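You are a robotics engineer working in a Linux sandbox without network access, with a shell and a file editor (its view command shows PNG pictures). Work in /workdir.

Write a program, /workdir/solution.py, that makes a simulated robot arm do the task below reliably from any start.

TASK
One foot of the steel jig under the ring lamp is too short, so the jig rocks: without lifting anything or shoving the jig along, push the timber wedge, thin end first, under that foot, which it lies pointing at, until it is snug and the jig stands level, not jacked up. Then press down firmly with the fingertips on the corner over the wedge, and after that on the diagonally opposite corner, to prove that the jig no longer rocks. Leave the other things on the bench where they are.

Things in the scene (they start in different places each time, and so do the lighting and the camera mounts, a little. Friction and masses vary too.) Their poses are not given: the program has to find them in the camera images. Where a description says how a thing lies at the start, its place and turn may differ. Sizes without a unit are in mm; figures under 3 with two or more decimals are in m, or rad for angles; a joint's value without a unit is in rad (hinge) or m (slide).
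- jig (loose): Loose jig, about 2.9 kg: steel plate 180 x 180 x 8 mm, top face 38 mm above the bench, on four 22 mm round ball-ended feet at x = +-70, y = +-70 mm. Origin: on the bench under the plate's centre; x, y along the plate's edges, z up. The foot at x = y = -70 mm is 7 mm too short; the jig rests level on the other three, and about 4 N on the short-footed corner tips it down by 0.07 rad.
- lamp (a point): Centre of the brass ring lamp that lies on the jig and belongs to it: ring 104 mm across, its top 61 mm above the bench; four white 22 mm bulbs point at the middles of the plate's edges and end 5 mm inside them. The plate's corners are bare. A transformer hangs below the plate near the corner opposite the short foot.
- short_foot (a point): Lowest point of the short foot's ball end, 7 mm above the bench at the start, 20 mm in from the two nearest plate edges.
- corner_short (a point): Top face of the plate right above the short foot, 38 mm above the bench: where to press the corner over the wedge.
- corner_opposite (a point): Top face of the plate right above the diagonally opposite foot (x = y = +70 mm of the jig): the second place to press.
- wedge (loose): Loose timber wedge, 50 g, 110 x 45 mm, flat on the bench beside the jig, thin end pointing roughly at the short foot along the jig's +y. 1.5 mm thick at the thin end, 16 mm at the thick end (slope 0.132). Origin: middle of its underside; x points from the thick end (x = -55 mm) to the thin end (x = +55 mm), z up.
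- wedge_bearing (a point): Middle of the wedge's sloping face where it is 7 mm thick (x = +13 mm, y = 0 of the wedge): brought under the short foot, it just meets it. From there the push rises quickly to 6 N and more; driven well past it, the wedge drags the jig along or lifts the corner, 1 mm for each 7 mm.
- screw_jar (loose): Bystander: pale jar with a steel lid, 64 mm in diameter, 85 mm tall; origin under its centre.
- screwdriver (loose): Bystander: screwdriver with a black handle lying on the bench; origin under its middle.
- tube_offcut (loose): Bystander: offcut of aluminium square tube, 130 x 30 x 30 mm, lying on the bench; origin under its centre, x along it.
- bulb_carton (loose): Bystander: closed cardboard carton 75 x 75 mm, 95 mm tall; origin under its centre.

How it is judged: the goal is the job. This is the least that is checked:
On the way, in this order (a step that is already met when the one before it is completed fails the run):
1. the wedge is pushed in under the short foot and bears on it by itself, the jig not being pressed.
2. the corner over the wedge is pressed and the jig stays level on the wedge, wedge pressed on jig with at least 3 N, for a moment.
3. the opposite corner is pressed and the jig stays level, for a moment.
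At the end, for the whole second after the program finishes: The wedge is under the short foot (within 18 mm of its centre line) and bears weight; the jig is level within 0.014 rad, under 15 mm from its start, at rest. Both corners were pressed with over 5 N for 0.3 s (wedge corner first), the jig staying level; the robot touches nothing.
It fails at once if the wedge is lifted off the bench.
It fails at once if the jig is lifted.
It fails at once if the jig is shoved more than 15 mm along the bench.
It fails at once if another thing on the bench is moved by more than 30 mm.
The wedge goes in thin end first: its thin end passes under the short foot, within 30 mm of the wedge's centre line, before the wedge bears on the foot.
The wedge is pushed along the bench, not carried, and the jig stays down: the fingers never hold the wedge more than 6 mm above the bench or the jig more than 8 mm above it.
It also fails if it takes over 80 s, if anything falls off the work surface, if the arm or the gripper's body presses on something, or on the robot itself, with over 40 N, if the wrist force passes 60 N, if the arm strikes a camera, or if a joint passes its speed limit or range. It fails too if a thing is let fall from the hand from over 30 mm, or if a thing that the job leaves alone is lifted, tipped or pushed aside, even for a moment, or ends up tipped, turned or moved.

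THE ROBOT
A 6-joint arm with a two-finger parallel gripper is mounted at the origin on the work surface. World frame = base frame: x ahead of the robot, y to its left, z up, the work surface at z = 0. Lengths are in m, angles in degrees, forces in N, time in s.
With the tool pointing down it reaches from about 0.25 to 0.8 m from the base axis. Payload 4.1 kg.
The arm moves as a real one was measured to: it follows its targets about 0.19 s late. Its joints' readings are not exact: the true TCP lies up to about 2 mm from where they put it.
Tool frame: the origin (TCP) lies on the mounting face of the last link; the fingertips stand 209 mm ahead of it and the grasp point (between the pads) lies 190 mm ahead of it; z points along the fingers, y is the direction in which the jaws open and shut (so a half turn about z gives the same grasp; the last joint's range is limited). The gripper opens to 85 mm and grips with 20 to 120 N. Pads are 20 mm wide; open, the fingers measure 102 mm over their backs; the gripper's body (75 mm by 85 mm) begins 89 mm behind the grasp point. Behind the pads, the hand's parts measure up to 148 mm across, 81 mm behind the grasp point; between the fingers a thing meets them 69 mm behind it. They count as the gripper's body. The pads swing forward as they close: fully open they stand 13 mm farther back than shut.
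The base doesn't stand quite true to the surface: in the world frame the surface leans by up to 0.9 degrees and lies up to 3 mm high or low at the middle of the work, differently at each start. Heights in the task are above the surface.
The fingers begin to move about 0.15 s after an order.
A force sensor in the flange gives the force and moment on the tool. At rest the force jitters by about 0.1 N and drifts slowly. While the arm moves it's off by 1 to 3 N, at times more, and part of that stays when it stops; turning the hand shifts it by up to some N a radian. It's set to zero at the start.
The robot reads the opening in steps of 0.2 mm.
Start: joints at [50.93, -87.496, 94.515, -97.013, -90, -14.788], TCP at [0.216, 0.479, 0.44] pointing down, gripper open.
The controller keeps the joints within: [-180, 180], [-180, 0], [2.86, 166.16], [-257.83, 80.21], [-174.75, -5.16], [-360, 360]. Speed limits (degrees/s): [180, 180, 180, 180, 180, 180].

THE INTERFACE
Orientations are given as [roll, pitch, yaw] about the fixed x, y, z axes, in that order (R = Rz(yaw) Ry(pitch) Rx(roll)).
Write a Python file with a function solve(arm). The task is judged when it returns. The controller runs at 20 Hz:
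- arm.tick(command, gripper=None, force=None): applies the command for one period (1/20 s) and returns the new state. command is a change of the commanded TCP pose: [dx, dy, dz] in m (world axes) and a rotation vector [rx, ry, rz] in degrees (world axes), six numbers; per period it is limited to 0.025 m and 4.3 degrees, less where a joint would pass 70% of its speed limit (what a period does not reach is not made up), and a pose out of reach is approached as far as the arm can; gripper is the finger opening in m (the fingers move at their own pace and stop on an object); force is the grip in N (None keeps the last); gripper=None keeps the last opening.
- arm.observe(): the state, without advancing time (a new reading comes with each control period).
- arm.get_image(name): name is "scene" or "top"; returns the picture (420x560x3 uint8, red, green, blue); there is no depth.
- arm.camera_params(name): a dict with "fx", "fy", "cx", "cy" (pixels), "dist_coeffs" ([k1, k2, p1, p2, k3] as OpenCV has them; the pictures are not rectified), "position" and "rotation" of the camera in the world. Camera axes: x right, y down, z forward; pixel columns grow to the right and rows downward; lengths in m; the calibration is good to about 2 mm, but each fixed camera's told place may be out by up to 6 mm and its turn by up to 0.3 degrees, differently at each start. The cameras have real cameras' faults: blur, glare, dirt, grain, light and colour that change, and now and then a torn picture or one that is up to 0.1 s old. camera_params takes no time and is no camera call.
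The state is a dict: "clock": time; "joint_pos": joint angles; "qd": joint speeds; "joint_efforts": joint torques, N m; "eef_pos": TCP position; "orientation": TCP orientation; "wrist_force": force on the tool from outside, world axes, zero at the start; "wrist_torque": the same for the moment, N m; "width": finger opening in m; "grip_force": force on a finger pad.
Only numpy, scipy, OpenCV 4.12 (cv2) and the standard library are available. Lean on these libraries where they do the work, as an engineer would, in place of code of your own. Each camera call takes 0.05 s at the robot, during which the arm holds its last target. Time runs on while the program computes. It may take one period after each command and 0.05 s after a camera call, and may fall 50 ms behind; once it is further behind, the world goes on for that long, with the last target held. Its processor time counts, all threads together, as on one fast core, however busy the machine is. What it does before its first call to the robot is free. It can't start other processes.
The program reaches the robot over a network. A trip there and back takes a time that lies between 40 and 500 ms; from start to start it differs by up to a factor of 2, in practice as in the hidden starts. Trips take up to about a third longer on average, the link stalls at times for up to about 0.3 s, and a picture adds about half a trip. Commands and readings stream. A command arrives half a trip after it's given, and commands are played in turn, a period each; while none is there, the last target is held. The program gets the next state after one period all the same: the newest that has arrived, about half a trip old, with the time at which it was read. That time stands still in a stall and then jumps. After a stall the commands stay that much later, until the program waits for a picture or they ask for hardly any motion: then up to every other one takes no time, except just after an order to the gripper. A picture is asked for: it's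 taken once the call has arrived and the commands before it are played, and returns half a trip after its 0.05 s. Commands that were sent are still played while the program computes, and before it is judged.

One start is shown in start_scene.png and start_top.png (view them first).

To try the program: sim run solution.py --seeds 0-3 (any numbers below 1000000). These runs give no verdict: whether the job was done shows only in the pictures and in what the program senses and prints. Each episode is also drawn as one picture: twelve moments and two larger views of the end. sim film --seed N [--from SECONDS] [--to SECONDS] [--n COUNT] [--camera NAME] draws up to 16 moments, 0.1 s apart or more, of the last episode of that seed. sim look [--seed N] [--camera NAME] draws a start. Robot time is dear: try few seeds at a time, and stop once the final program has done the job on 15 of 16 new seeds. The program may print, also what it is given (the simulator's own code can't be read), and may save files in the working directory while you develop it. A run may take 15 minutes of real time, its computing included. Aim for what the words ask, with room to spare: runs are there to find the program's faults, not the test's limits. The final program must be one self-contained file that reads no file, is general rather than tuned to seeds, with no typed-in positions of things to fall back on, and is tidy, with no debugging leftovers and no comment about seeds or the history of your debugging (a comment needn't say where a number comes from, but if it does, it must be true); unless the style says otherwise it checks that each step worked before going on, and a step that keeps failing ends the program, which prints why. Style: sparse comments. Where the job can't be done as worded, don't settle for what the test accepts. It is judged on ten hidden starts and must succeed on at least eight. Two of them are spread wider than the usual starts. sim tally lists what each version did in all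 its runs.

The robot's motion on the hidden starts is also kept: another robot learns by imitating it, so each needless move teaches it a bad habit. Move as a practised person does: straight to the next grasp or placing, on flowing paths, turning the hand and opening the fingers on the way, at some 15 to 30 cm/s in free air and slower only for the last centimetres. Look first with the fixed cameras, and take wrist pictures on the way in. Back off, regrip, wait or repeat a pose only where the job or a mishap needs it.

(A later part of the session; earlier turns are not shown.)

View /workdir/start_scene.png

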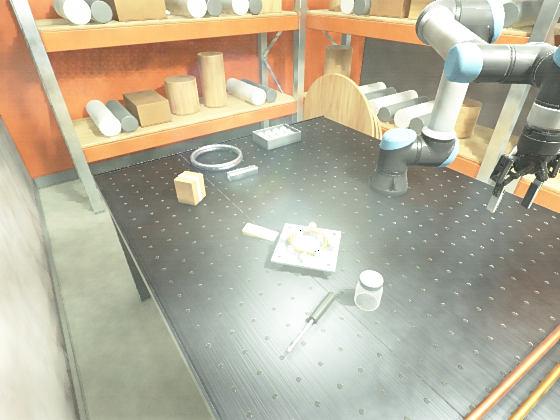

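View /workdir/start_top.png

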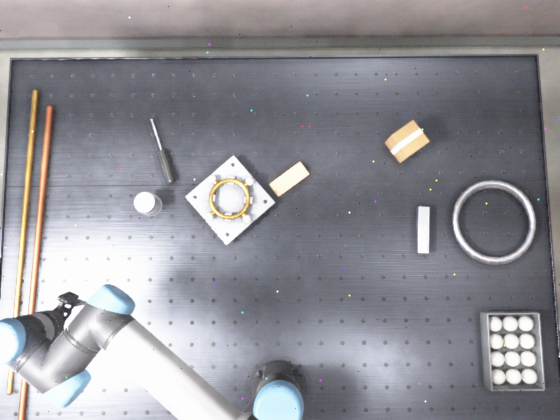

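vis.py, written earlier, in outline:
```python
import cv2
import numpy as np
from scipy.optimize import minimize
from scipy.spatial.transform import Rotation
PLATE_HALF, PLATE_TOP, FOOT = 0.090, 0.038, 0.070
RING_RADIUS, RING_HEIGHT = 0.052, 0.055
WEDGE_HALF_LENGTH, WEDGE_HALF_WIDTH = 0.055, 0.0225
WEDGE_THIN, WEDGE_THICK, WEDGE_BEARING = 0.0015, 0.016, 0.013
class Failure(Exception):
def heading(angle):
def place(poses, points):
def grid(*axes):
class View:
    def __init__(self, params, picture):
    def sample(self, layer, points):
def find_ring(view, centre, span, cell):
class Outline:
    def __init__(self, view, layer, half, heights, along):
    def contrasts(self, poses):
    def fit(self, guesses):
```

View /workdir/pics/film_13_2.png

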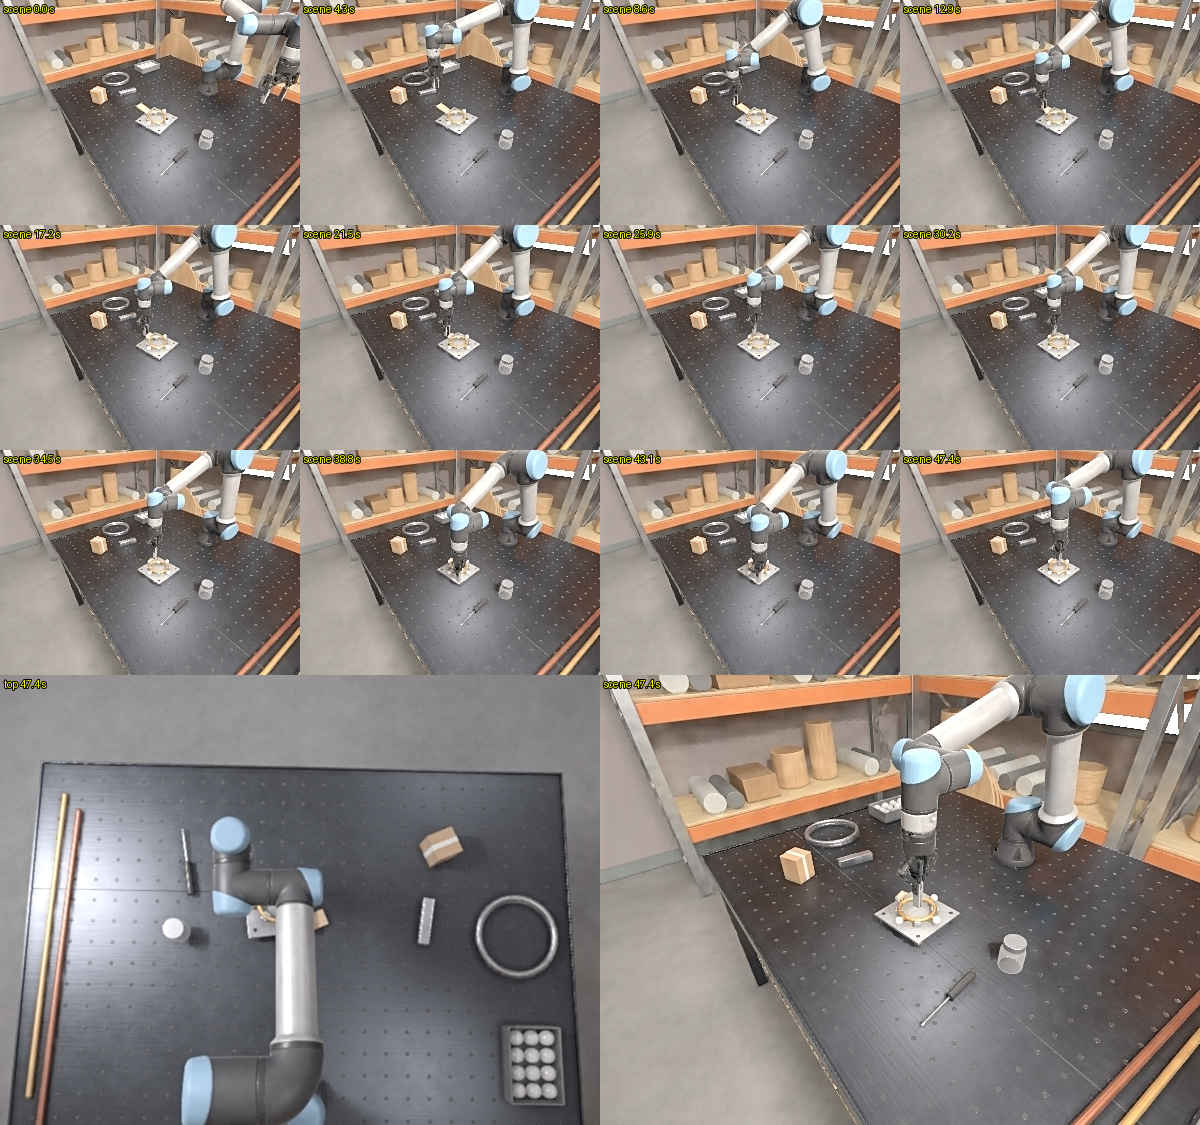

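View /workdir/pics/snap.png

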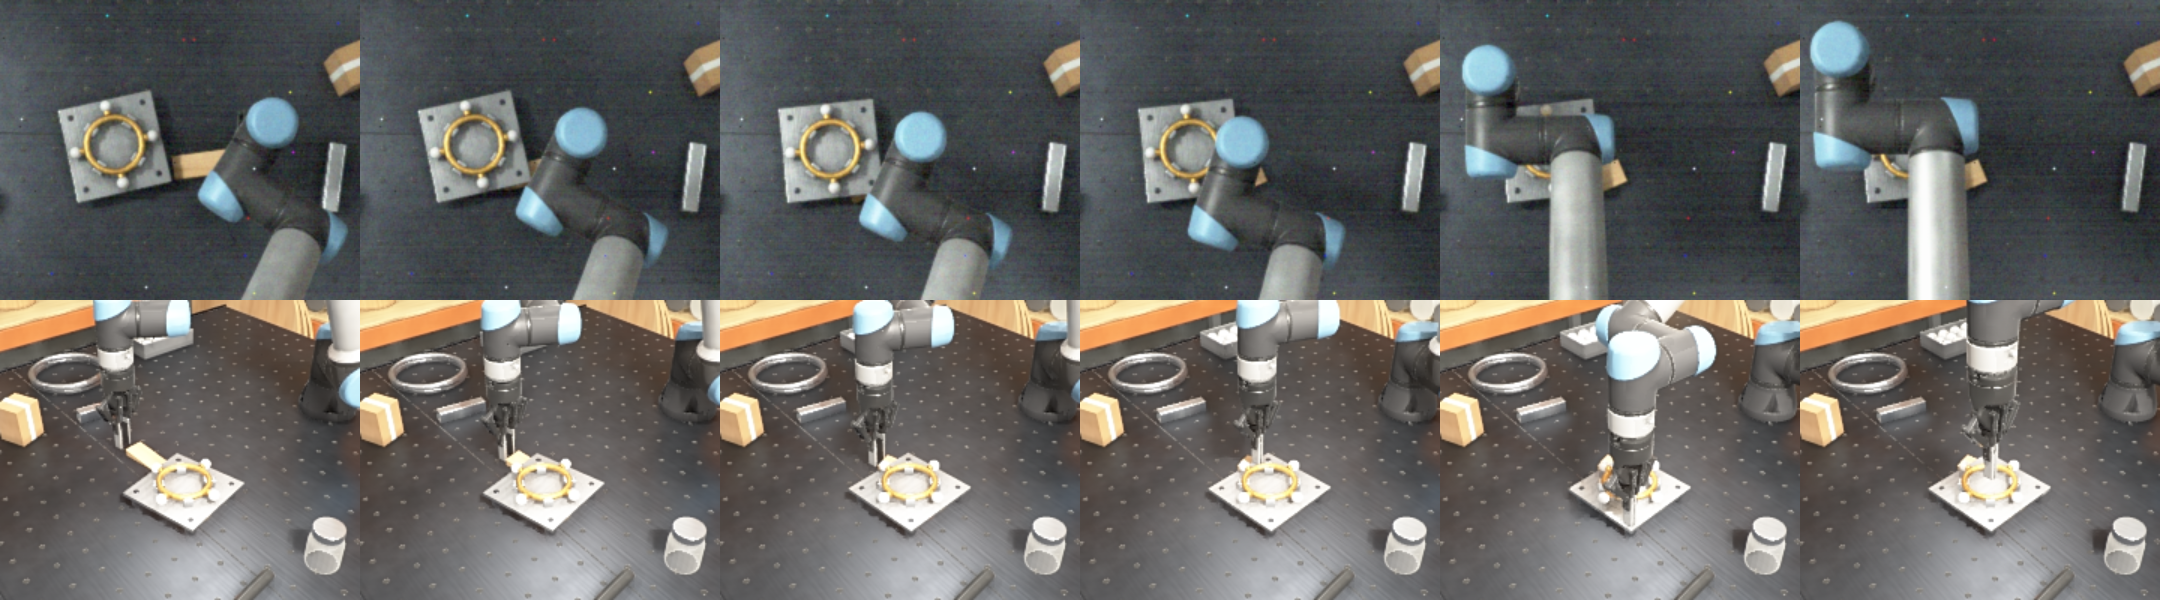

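```bash
cd /workdir; mkdir -p looks; time (for s in $(seq 100 179); do f=$(sim look --seed $s --camera top | sed 's/picture: //'); mv $f looks/top_$s.png; done); cat > tl.py <<'E'
import pickle,glob
from vis import *
np.set_printoptions(precision=1,suppress=True,linewidth=200)
p=dict(pickle.load(open('data/c00.pkl','rb'))['top_p']); p['position']=np.array([.322,.012,1.52]); p['rotation']=np.array([-171.6,0,-90])
out=[]
for f in sorted(glob.glob('looks/top*')):
    im=cv2.imread(f)[...,::-1].copy()
    ring,sc,jig,pc,w,wc=find_jig_and_wedge(View(p,im))
    foot=place(jig,[[-FOOT,-FOOT,0]])[0,:2]; u=heading(w[2]); n=heading(w[2]+np.pi/2)
    print(f[6:],jig[:2]*1e3,'%.0f'%((np.degrees(jig[2])+180)%360-180),'%.2f'%sc,pc,wc,'along %.0f lat %.0f ang %.0f'%((foot-w[:2])@u*1e3,(foot-w[:2])@n*1e3,np.degrees(w[2]-jig[2])-90))
    out.append((min(pc.mean(),wc.mean()),im))
out.sort(key=lambda a:a[0]); ims=[o[1][...,::-1] for o in out[:9]]
cv2.imwrite('pics/worst.png',np.vstack([np.hstack(ims[i:i+3]) for i in range(0,9,3)]))
E
python3 tl.py
```

View /workdir/pics/worst.png

```text
top_100.png [572.7   7.1] -9 0.95 [7.8 8.  8.4 8.6] [ 9.6 10.  10.6 10.3] along 90 lat 1 ang 5
top_101.png [598.3  31. ] 31 0.95 [9.5 9.7 9.4 8.7] [ 8.  10.9 11.2 10.8] along 87 lat -2 ang -2
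top_102.png [547.5  90.9] 5 0.95 [8.8 9.9 9.9 9.3] [10.4 10.5 10.  10.4] along 92 lat 4 ang 1
top_103.png [518.9  26.6] 29 0.93 [10.1  9.2  9.6 10.5] [11.  11.3 11.5 11.2] along 104 lat 4 ang 2
top_104.png [568.4  55.5] 0 0.96 [7.6 8.1 7.4 7.5] [ 9.4  9.8  9.9 10. ] along 87 lat -1 ang -1
top_105.png [541.6 165.6] 20 0.95 [ 6.   8.2 10.6  8.6] [ 9.7 11.4 10.9 10.2] along 102 lat -3 ang 0
top_106.png [501.7 -34.8] 28 0.94 [8.1 9.  9.1 8.6] [11.  11.2 11.2 10.9] along 100 lat 17 ang -4
top_107.png [625.9 -12.5] 8 0.95 [10.8 10.2 10.7 10. ] [10.4 10.  10.9 10.8] along 101 lat -11 ang 7
top_108.png [577.  23.] 13 0.95 [8.2 8.5 8.7 8.3] [ 9.1 10.3  9.7  9.8] along 104 lat -16 ang 5
top_109.png [603.2  99.2] -11 0.93 [10.5  9.8  9.2 10.2] [10.8 10.7 10.8 10.9] along 101 lat 1 ang -0
top_110.png [485.  128.7] 12 0.96 [9.  9.5 9.3 9.2] [ 9.9 10.6 10.4 10.6] along 83 lat -9 ang 3
top_111.png [456.6  10. ] 33 0.94 [8.1 7.7 7.7 7.4] [10.7 11.1 10.8 11.3] along 101 lat -5 ang 6
top_112.png [568.6 159.6] -1 0.94 [8.4 8.6 9.  9.1] [10.8 10.7 11.2 11. ] along 93 lat -3 ang -4
top_113.png [612.7  29.1] 11 0.96 [ 9.2  8.5 10.1  8. ] [ 7.7 10.7 10.7 10.7] along 81 lat 7 ang -4
top_114.png [474.3  74.6] 47 0.93 [8.2 8.3 8.3 8. ] [ 9.7 10.7 10.5 10.8] along 92 lat 2 ang -0
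top_115.png [526.5 127.5] 22 0.94 [7.2 6.7 6.7 7.1] [8.4 9.2 8.9 9.2] along 105 lat -8 ang -2
top_116.png [490.6 239.5] 51 0.94 [7.3 8.6 8.3 8.1] [ 9.2  9.7 10.4  9.6] along 94 lat -0 ang 0
top_117.png [550.1  65.3] -9 0.95 [8.6 9.1 8.4 8.4] [8.9 9.5 9.2 9.1] along 98 lat 4 ang -2
top_118.png [643.6  64.2] 7 0.96 [7.9 7.8 7.9 8.7] [10.7 10.7 11.2 10.2] along 104 lat -10 ang 6
top_119.png [534.1 110.8] 5 0.95 [9.6 9.8 9.4 9.3] [ 9.1  9.1  9.7 10. ] along 106 lat 18 ang -7
top_120.png [500.3 -78.8] 0 0.94 [10.4 10.5  8.7  9.4] [10.7 10.9 11.8 11.7] along 90 lat 5 ang -1
top_121.png [464.2  -5.3] 14 0.95 [7.5 7.1 7.8 6.8] [ 9.5 10.5 10.5 10.5] along 85 lat 3 ang -1
top_122.png [589.1 -14.5] -10 0.95 [6.7 8.1 7.5 6.6] [ 8.8  9.8 10.1  9.6] along 90 lat 17 ang -6
top_123.png [665.   38.6] 21 0.93 [8.3 8.6 8.2 4.9] [6.3 7.5 7.4 6.9] along 84 lat -1 ang -3
top_124.png [648.2  77.5] 34 0.96 [ 9.9 10.1  9.6  8.9] [ 7.5 10.7 11.  10.8] along 85 lat 1 ang 1
top_125.png [608.8 154.2] 22 0.94 [7.  7.9 8.  7.4] [6.7 9.1 9.4 8.8] along 86 lat -16 ang 5
top_126.png [619.   62.4] 35 0.94 [ 6.6 10.4 10.8  6.8] [8.6 9.9 8.6 8.3] along 100 lat -17 ang 6
top_127.png [565.4 -22.2] 3 0.95 [8.6 8.2 8.7 8.1] [9.  9.9 9.6 9.7] along 89 lat -9 ang 4
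top_128.png [551.6 165.4] 29 0.95 [9.7 8.4 9.6 8.8] [ 9.9 10.3 10.6 10.7] along 89 lat -15 ang 5
top_129.png [481.6 -18.3] 17 0.95 [8.  7.9 8.5 7.3] [ 9.8 11.2 10.3 10.3] along 86 lat 9 ang -2
top_130.png [594.3 -21.7] -12 0.94 [ 9.7  9.7 10.7  9.4] [ 9.7 11.2 12.1 11.1] along 92 lat 6 ang -0
top_131.png [616.8 103. ] 9 0.96 [9.7 9.5 9.8 9.3] [10.5 10.6 11.5 11.6] along 82 lat -9 ang 2
top_132.png [450.2  18. ] 37 0.95 [ 9.2  9.2 10.4  9.8] [11.1 11.7 11.7 11.3] along 91 lat -3 ang 6
top_133.png [451.  100.2] 42 0.95 [7.7 8.8 8.3 8.1] [ 9.6 10.9 11.2 11. ] along 98 lat -6 ang 5
top_134.png [609.   87.7] 37 0.94 [8.3 8.9 8.3 7.5] [ 9.8 10.9 11.1 10.9] along 86 lat -7 ang 2
top_135.png [507.8  19.4] 42 0.95 [9.  9.8 9.9 9.6] [11.  11.6 12.2 11.3] along 100 lat -5 ang -0
top_136.png [556.8  67.7] 15 0.96 [9.1 9.3 9.5 9.6] [10.3 10.6 10.6 10.6] along 93 lat 15 ang -5
top_137.png [534.3  18.1] 12 0.95 [9.5 8.7 9.6 8.7] [10.  10.6 10.4 10.4] along 91 lat 4 ang -3
top_138.png [517.1  70.1] 10 0.95 [ 8.8  9.1 10.5  9.8] [ 9.5 11.5 12.3 11.3] along 88 lat 15 ang -5
top_139.png [649.2 -36.9] 3 0.96 [8.8 8.1 9.1 7.5] [10.2 10.3 10.   9.9] along 99 lat 16 ang -4
top_140.png [626.2 133.2] 5 0.94 [ 5.7  7.8 10.5  9. ] [10.1 11.1 11.  10.3] along 92 lat 8 ang -4
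top_141.png [535.3  33.7] -16 0.93 [ 9.8  9.8 10.7 10.3] [11.  11.1 12.  11. ] along 92 lat 5 ang -3
top_142.png [570.2  67.3] 15 0.94 [7.9 8.5 8.5 8.6] [ 6.4 10.3 11.7 11.3] along 86 lat 12 ang -4
top_143.png [579.7 211.5] 17 0.94 [7.3 9.2 8.7 8.3] [ 9.8 10.7 11.5 11.5] along 85 lat 12 ang -6
top_144.png [509.3 -51.7] 3 0.94 [9.  7.8 8.4 8.2] [10.6 11.2 11.2 11.2] along 103 lat -12 ang 4
top_145.png [532.1 102.5] 23 0.95 [7.3 7.2 8.  8.1] [ 8.1  9.6 10.   9.6] along 90 lat 1 ang 4
top_146.png [550.8 128.5] 7 0.95 [8.7 8.9 9.7 9.2] [11.1 11.8 11.6 11.5] along 102 lat 2 ang 3
top_147.png [544.3  31.8] -14 0.94 [10.1 10.3 10.3  9.4] [11.3 11.8 11.4 11.3] along 97 lat 2 ang 2
top_148.png [521.4  13.8] 9 0.95 [6.6 7.7 7.7 7.1] [6.7 9.  8.7 8.7] along 82 lat 5 ang -4
top_149.png [597.2  32.1] 1 0.93 [6.9 7.8 7.9 7.9] [9.3 9.5 9.2 9.7] along 99 lat -11 ang 7
top_150.png [618.6  23. ] 14 0.95 [7.2 7.2 7.7 7.5] [8.5 9.4 9.5 9.6] along 88 lat 12 ang -6
top_151.png [442.6 102. ] 40 0.93 [7.1 6.9 7.4 6.8] [9.4 9.7 9.5 9.8] along 91 lat -8 ang 6
top_152.png [547.5 -87.6] 4 0.94 [ 9.7 10.5  7.8  9.3] [ 8.4 11.4 11.3 10.7] along 86 lat 5 ang -2
top_153.png [509.4 154. ] 23 0.89 [7.4 4.9 8.  7.4] [8.1 9.5 9.3 9.2] along 80 lat -2 ang 1
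top_154.png [545.5 135. ] 18 0.95 [10.6 10.8 10.3  9.9] [10.9 11.2 11.4 11.4] along 104 lat -1 ang 5
top_155.png [472.8 134.7] 8 0.95 [9.1 9.2 9.6 9.2] [10.1 11.3 10.7 10.7] along 87 lat -13 ang 5
top_156.png [ 529.4 -100.1] -16 0.92 [7.6 7.2 7.7 6.9] [7.1 8.  7.3 7.6] along 85 lat -9 ang 3
top_157.png [469.5 195.9] 15 0.95 [ 9.3  9.7  9.7 10. ] [ 8.7 11.2 11.7 11.2] along 82 lat -8 ang 3
top_158.png [587.6 197.8] 33 0.94 [5.7 7.  8.2 7. ] [4.6 9.6 9.9 9.3] along 83 lat -5 ang 7
top_159.png [558.2  52. ] -18 0.94 [6.9 8.6 7.2 7.8] [10.4 11.1 10.8 11.1] along 94 lat 2 ang 5
top_160.png [588.5  19.3] 2 0.92 [9.2 9.3 8.2 9.3] [10.9 11.7 11.3 11.2] along 94 lat 16 ang -7
top_161.png [572.4  10.5] -1 0.96 [7.9 8.3 7.4 8.3] [10.4 10.9 10.6 10.9] along 99 lat 9 ang -4
top_162.png [594.5  23.1] 14 0.94 [7.3 8.2 8.7 8.2] [ 7.8 10.  10.7 10. ] along 91 lat -4 ang -3
top_163.png [669.8  70.7] 28 0.94 [ 9.   8.9 10.1  9.5] [11.4 11.7 11.8 11.2] along 93 lat 6 ang -6
top_164.png [562.2  78.8] -0 0.96 [6.9 6.3 7.  6.8] [6.9 8.  8.2 8.3] along 81 lat 3 ang -7
top_165.png [522.6 -17.2] 12 0.95 [7.5 7.4 8.  8.7] [ 9.7 10.3 10.7 10.2] along 102 lat -4 ang 6
top_166.png [452.3 110.8] 26 0.94 [7.6 7.5 7.6 7.2] [ 9.4 10.4 10.5 10.5] along 87 lat 17 ang -5
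top_167.png [502.6 133.7] -1 0.95 [11.5 10.7 10.   9.9] [10.5 10.9 10.6 10.7] along 95 lat 0 ang 4
top_168.png [429.3  38.1] 27 0.94 [10.3  8.8  8.3  9.4] [7.  6.3 7.3 8.1] along 95 lat 3 ang -0
top_169.png [606.3 143.1] 41 0.94 [8.2 7.9 7.9 7.7] [8.7 9.  9.3 9.4] along 100 lat -10 ang 3
top_170.png [552.3  75.4] 44 0.94 [7.1 7.5 7.  6.2] [ 6.7 10.   9.7  9.8] along 82 lat 3 ang -6
top_171.png [495.5 216.2] 24 0.95 [8.7 9.7 9.2 9.5] [ 8.8 10.1 10.7 10.3] along 92 lat 7 ang 0
top_172.png [551.   75.7] -3 0.96 [8.9 7.3 8.4 9.5] [ 9.9 10.2 10.7 10.9] along 98 lat -3 ang 1
top_173.png [594.9 179.8] 28 0.95 [ 9.3 10.6  9.8  9.6] [11.1 11.2 11.2 11.4] along 88 lat 3 ang -3
top_174.png [565.2  67.7] -2 0.96 [8.  8.7 8.  7.7] [ 8.9 10.7 11.1 10.8] along 92 lat -15 ang 5
top_175.png [562.7  57.4] 3 0.96 [8.9 8.4 9.8 8.7] [11.1 11.7 11.6 11.1] along 97 lat -1 ang -4
top_176.png [606.  122.7] 54 0.95 [10.1 10.2  9.6  9.7] [10.4 10.9 10.5 10.9] along 96 lat 14 ang -4
top_177.png [470.9 -19.5] 13 0.92 [5.8 5.9 5.5 6.2] [8.  8.4 9.  8.6] along 100 lat -2 ang 5
top_178.png [602.9 -78.7] -2 0.94 [7.6 7.4 7.7 6.7] [7.4 7.7 7.2 7.5] along 89 lat -8 ang 4
top_179.png [597.7  58.2] -30 0.95 [9.4 8.5 8.8 7.7] [10.5 10.8 10.9 10.7] along 100 lat -4 ang 5

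real	4m2.676s
user	0m3.282s
sys	0m0.847s
```

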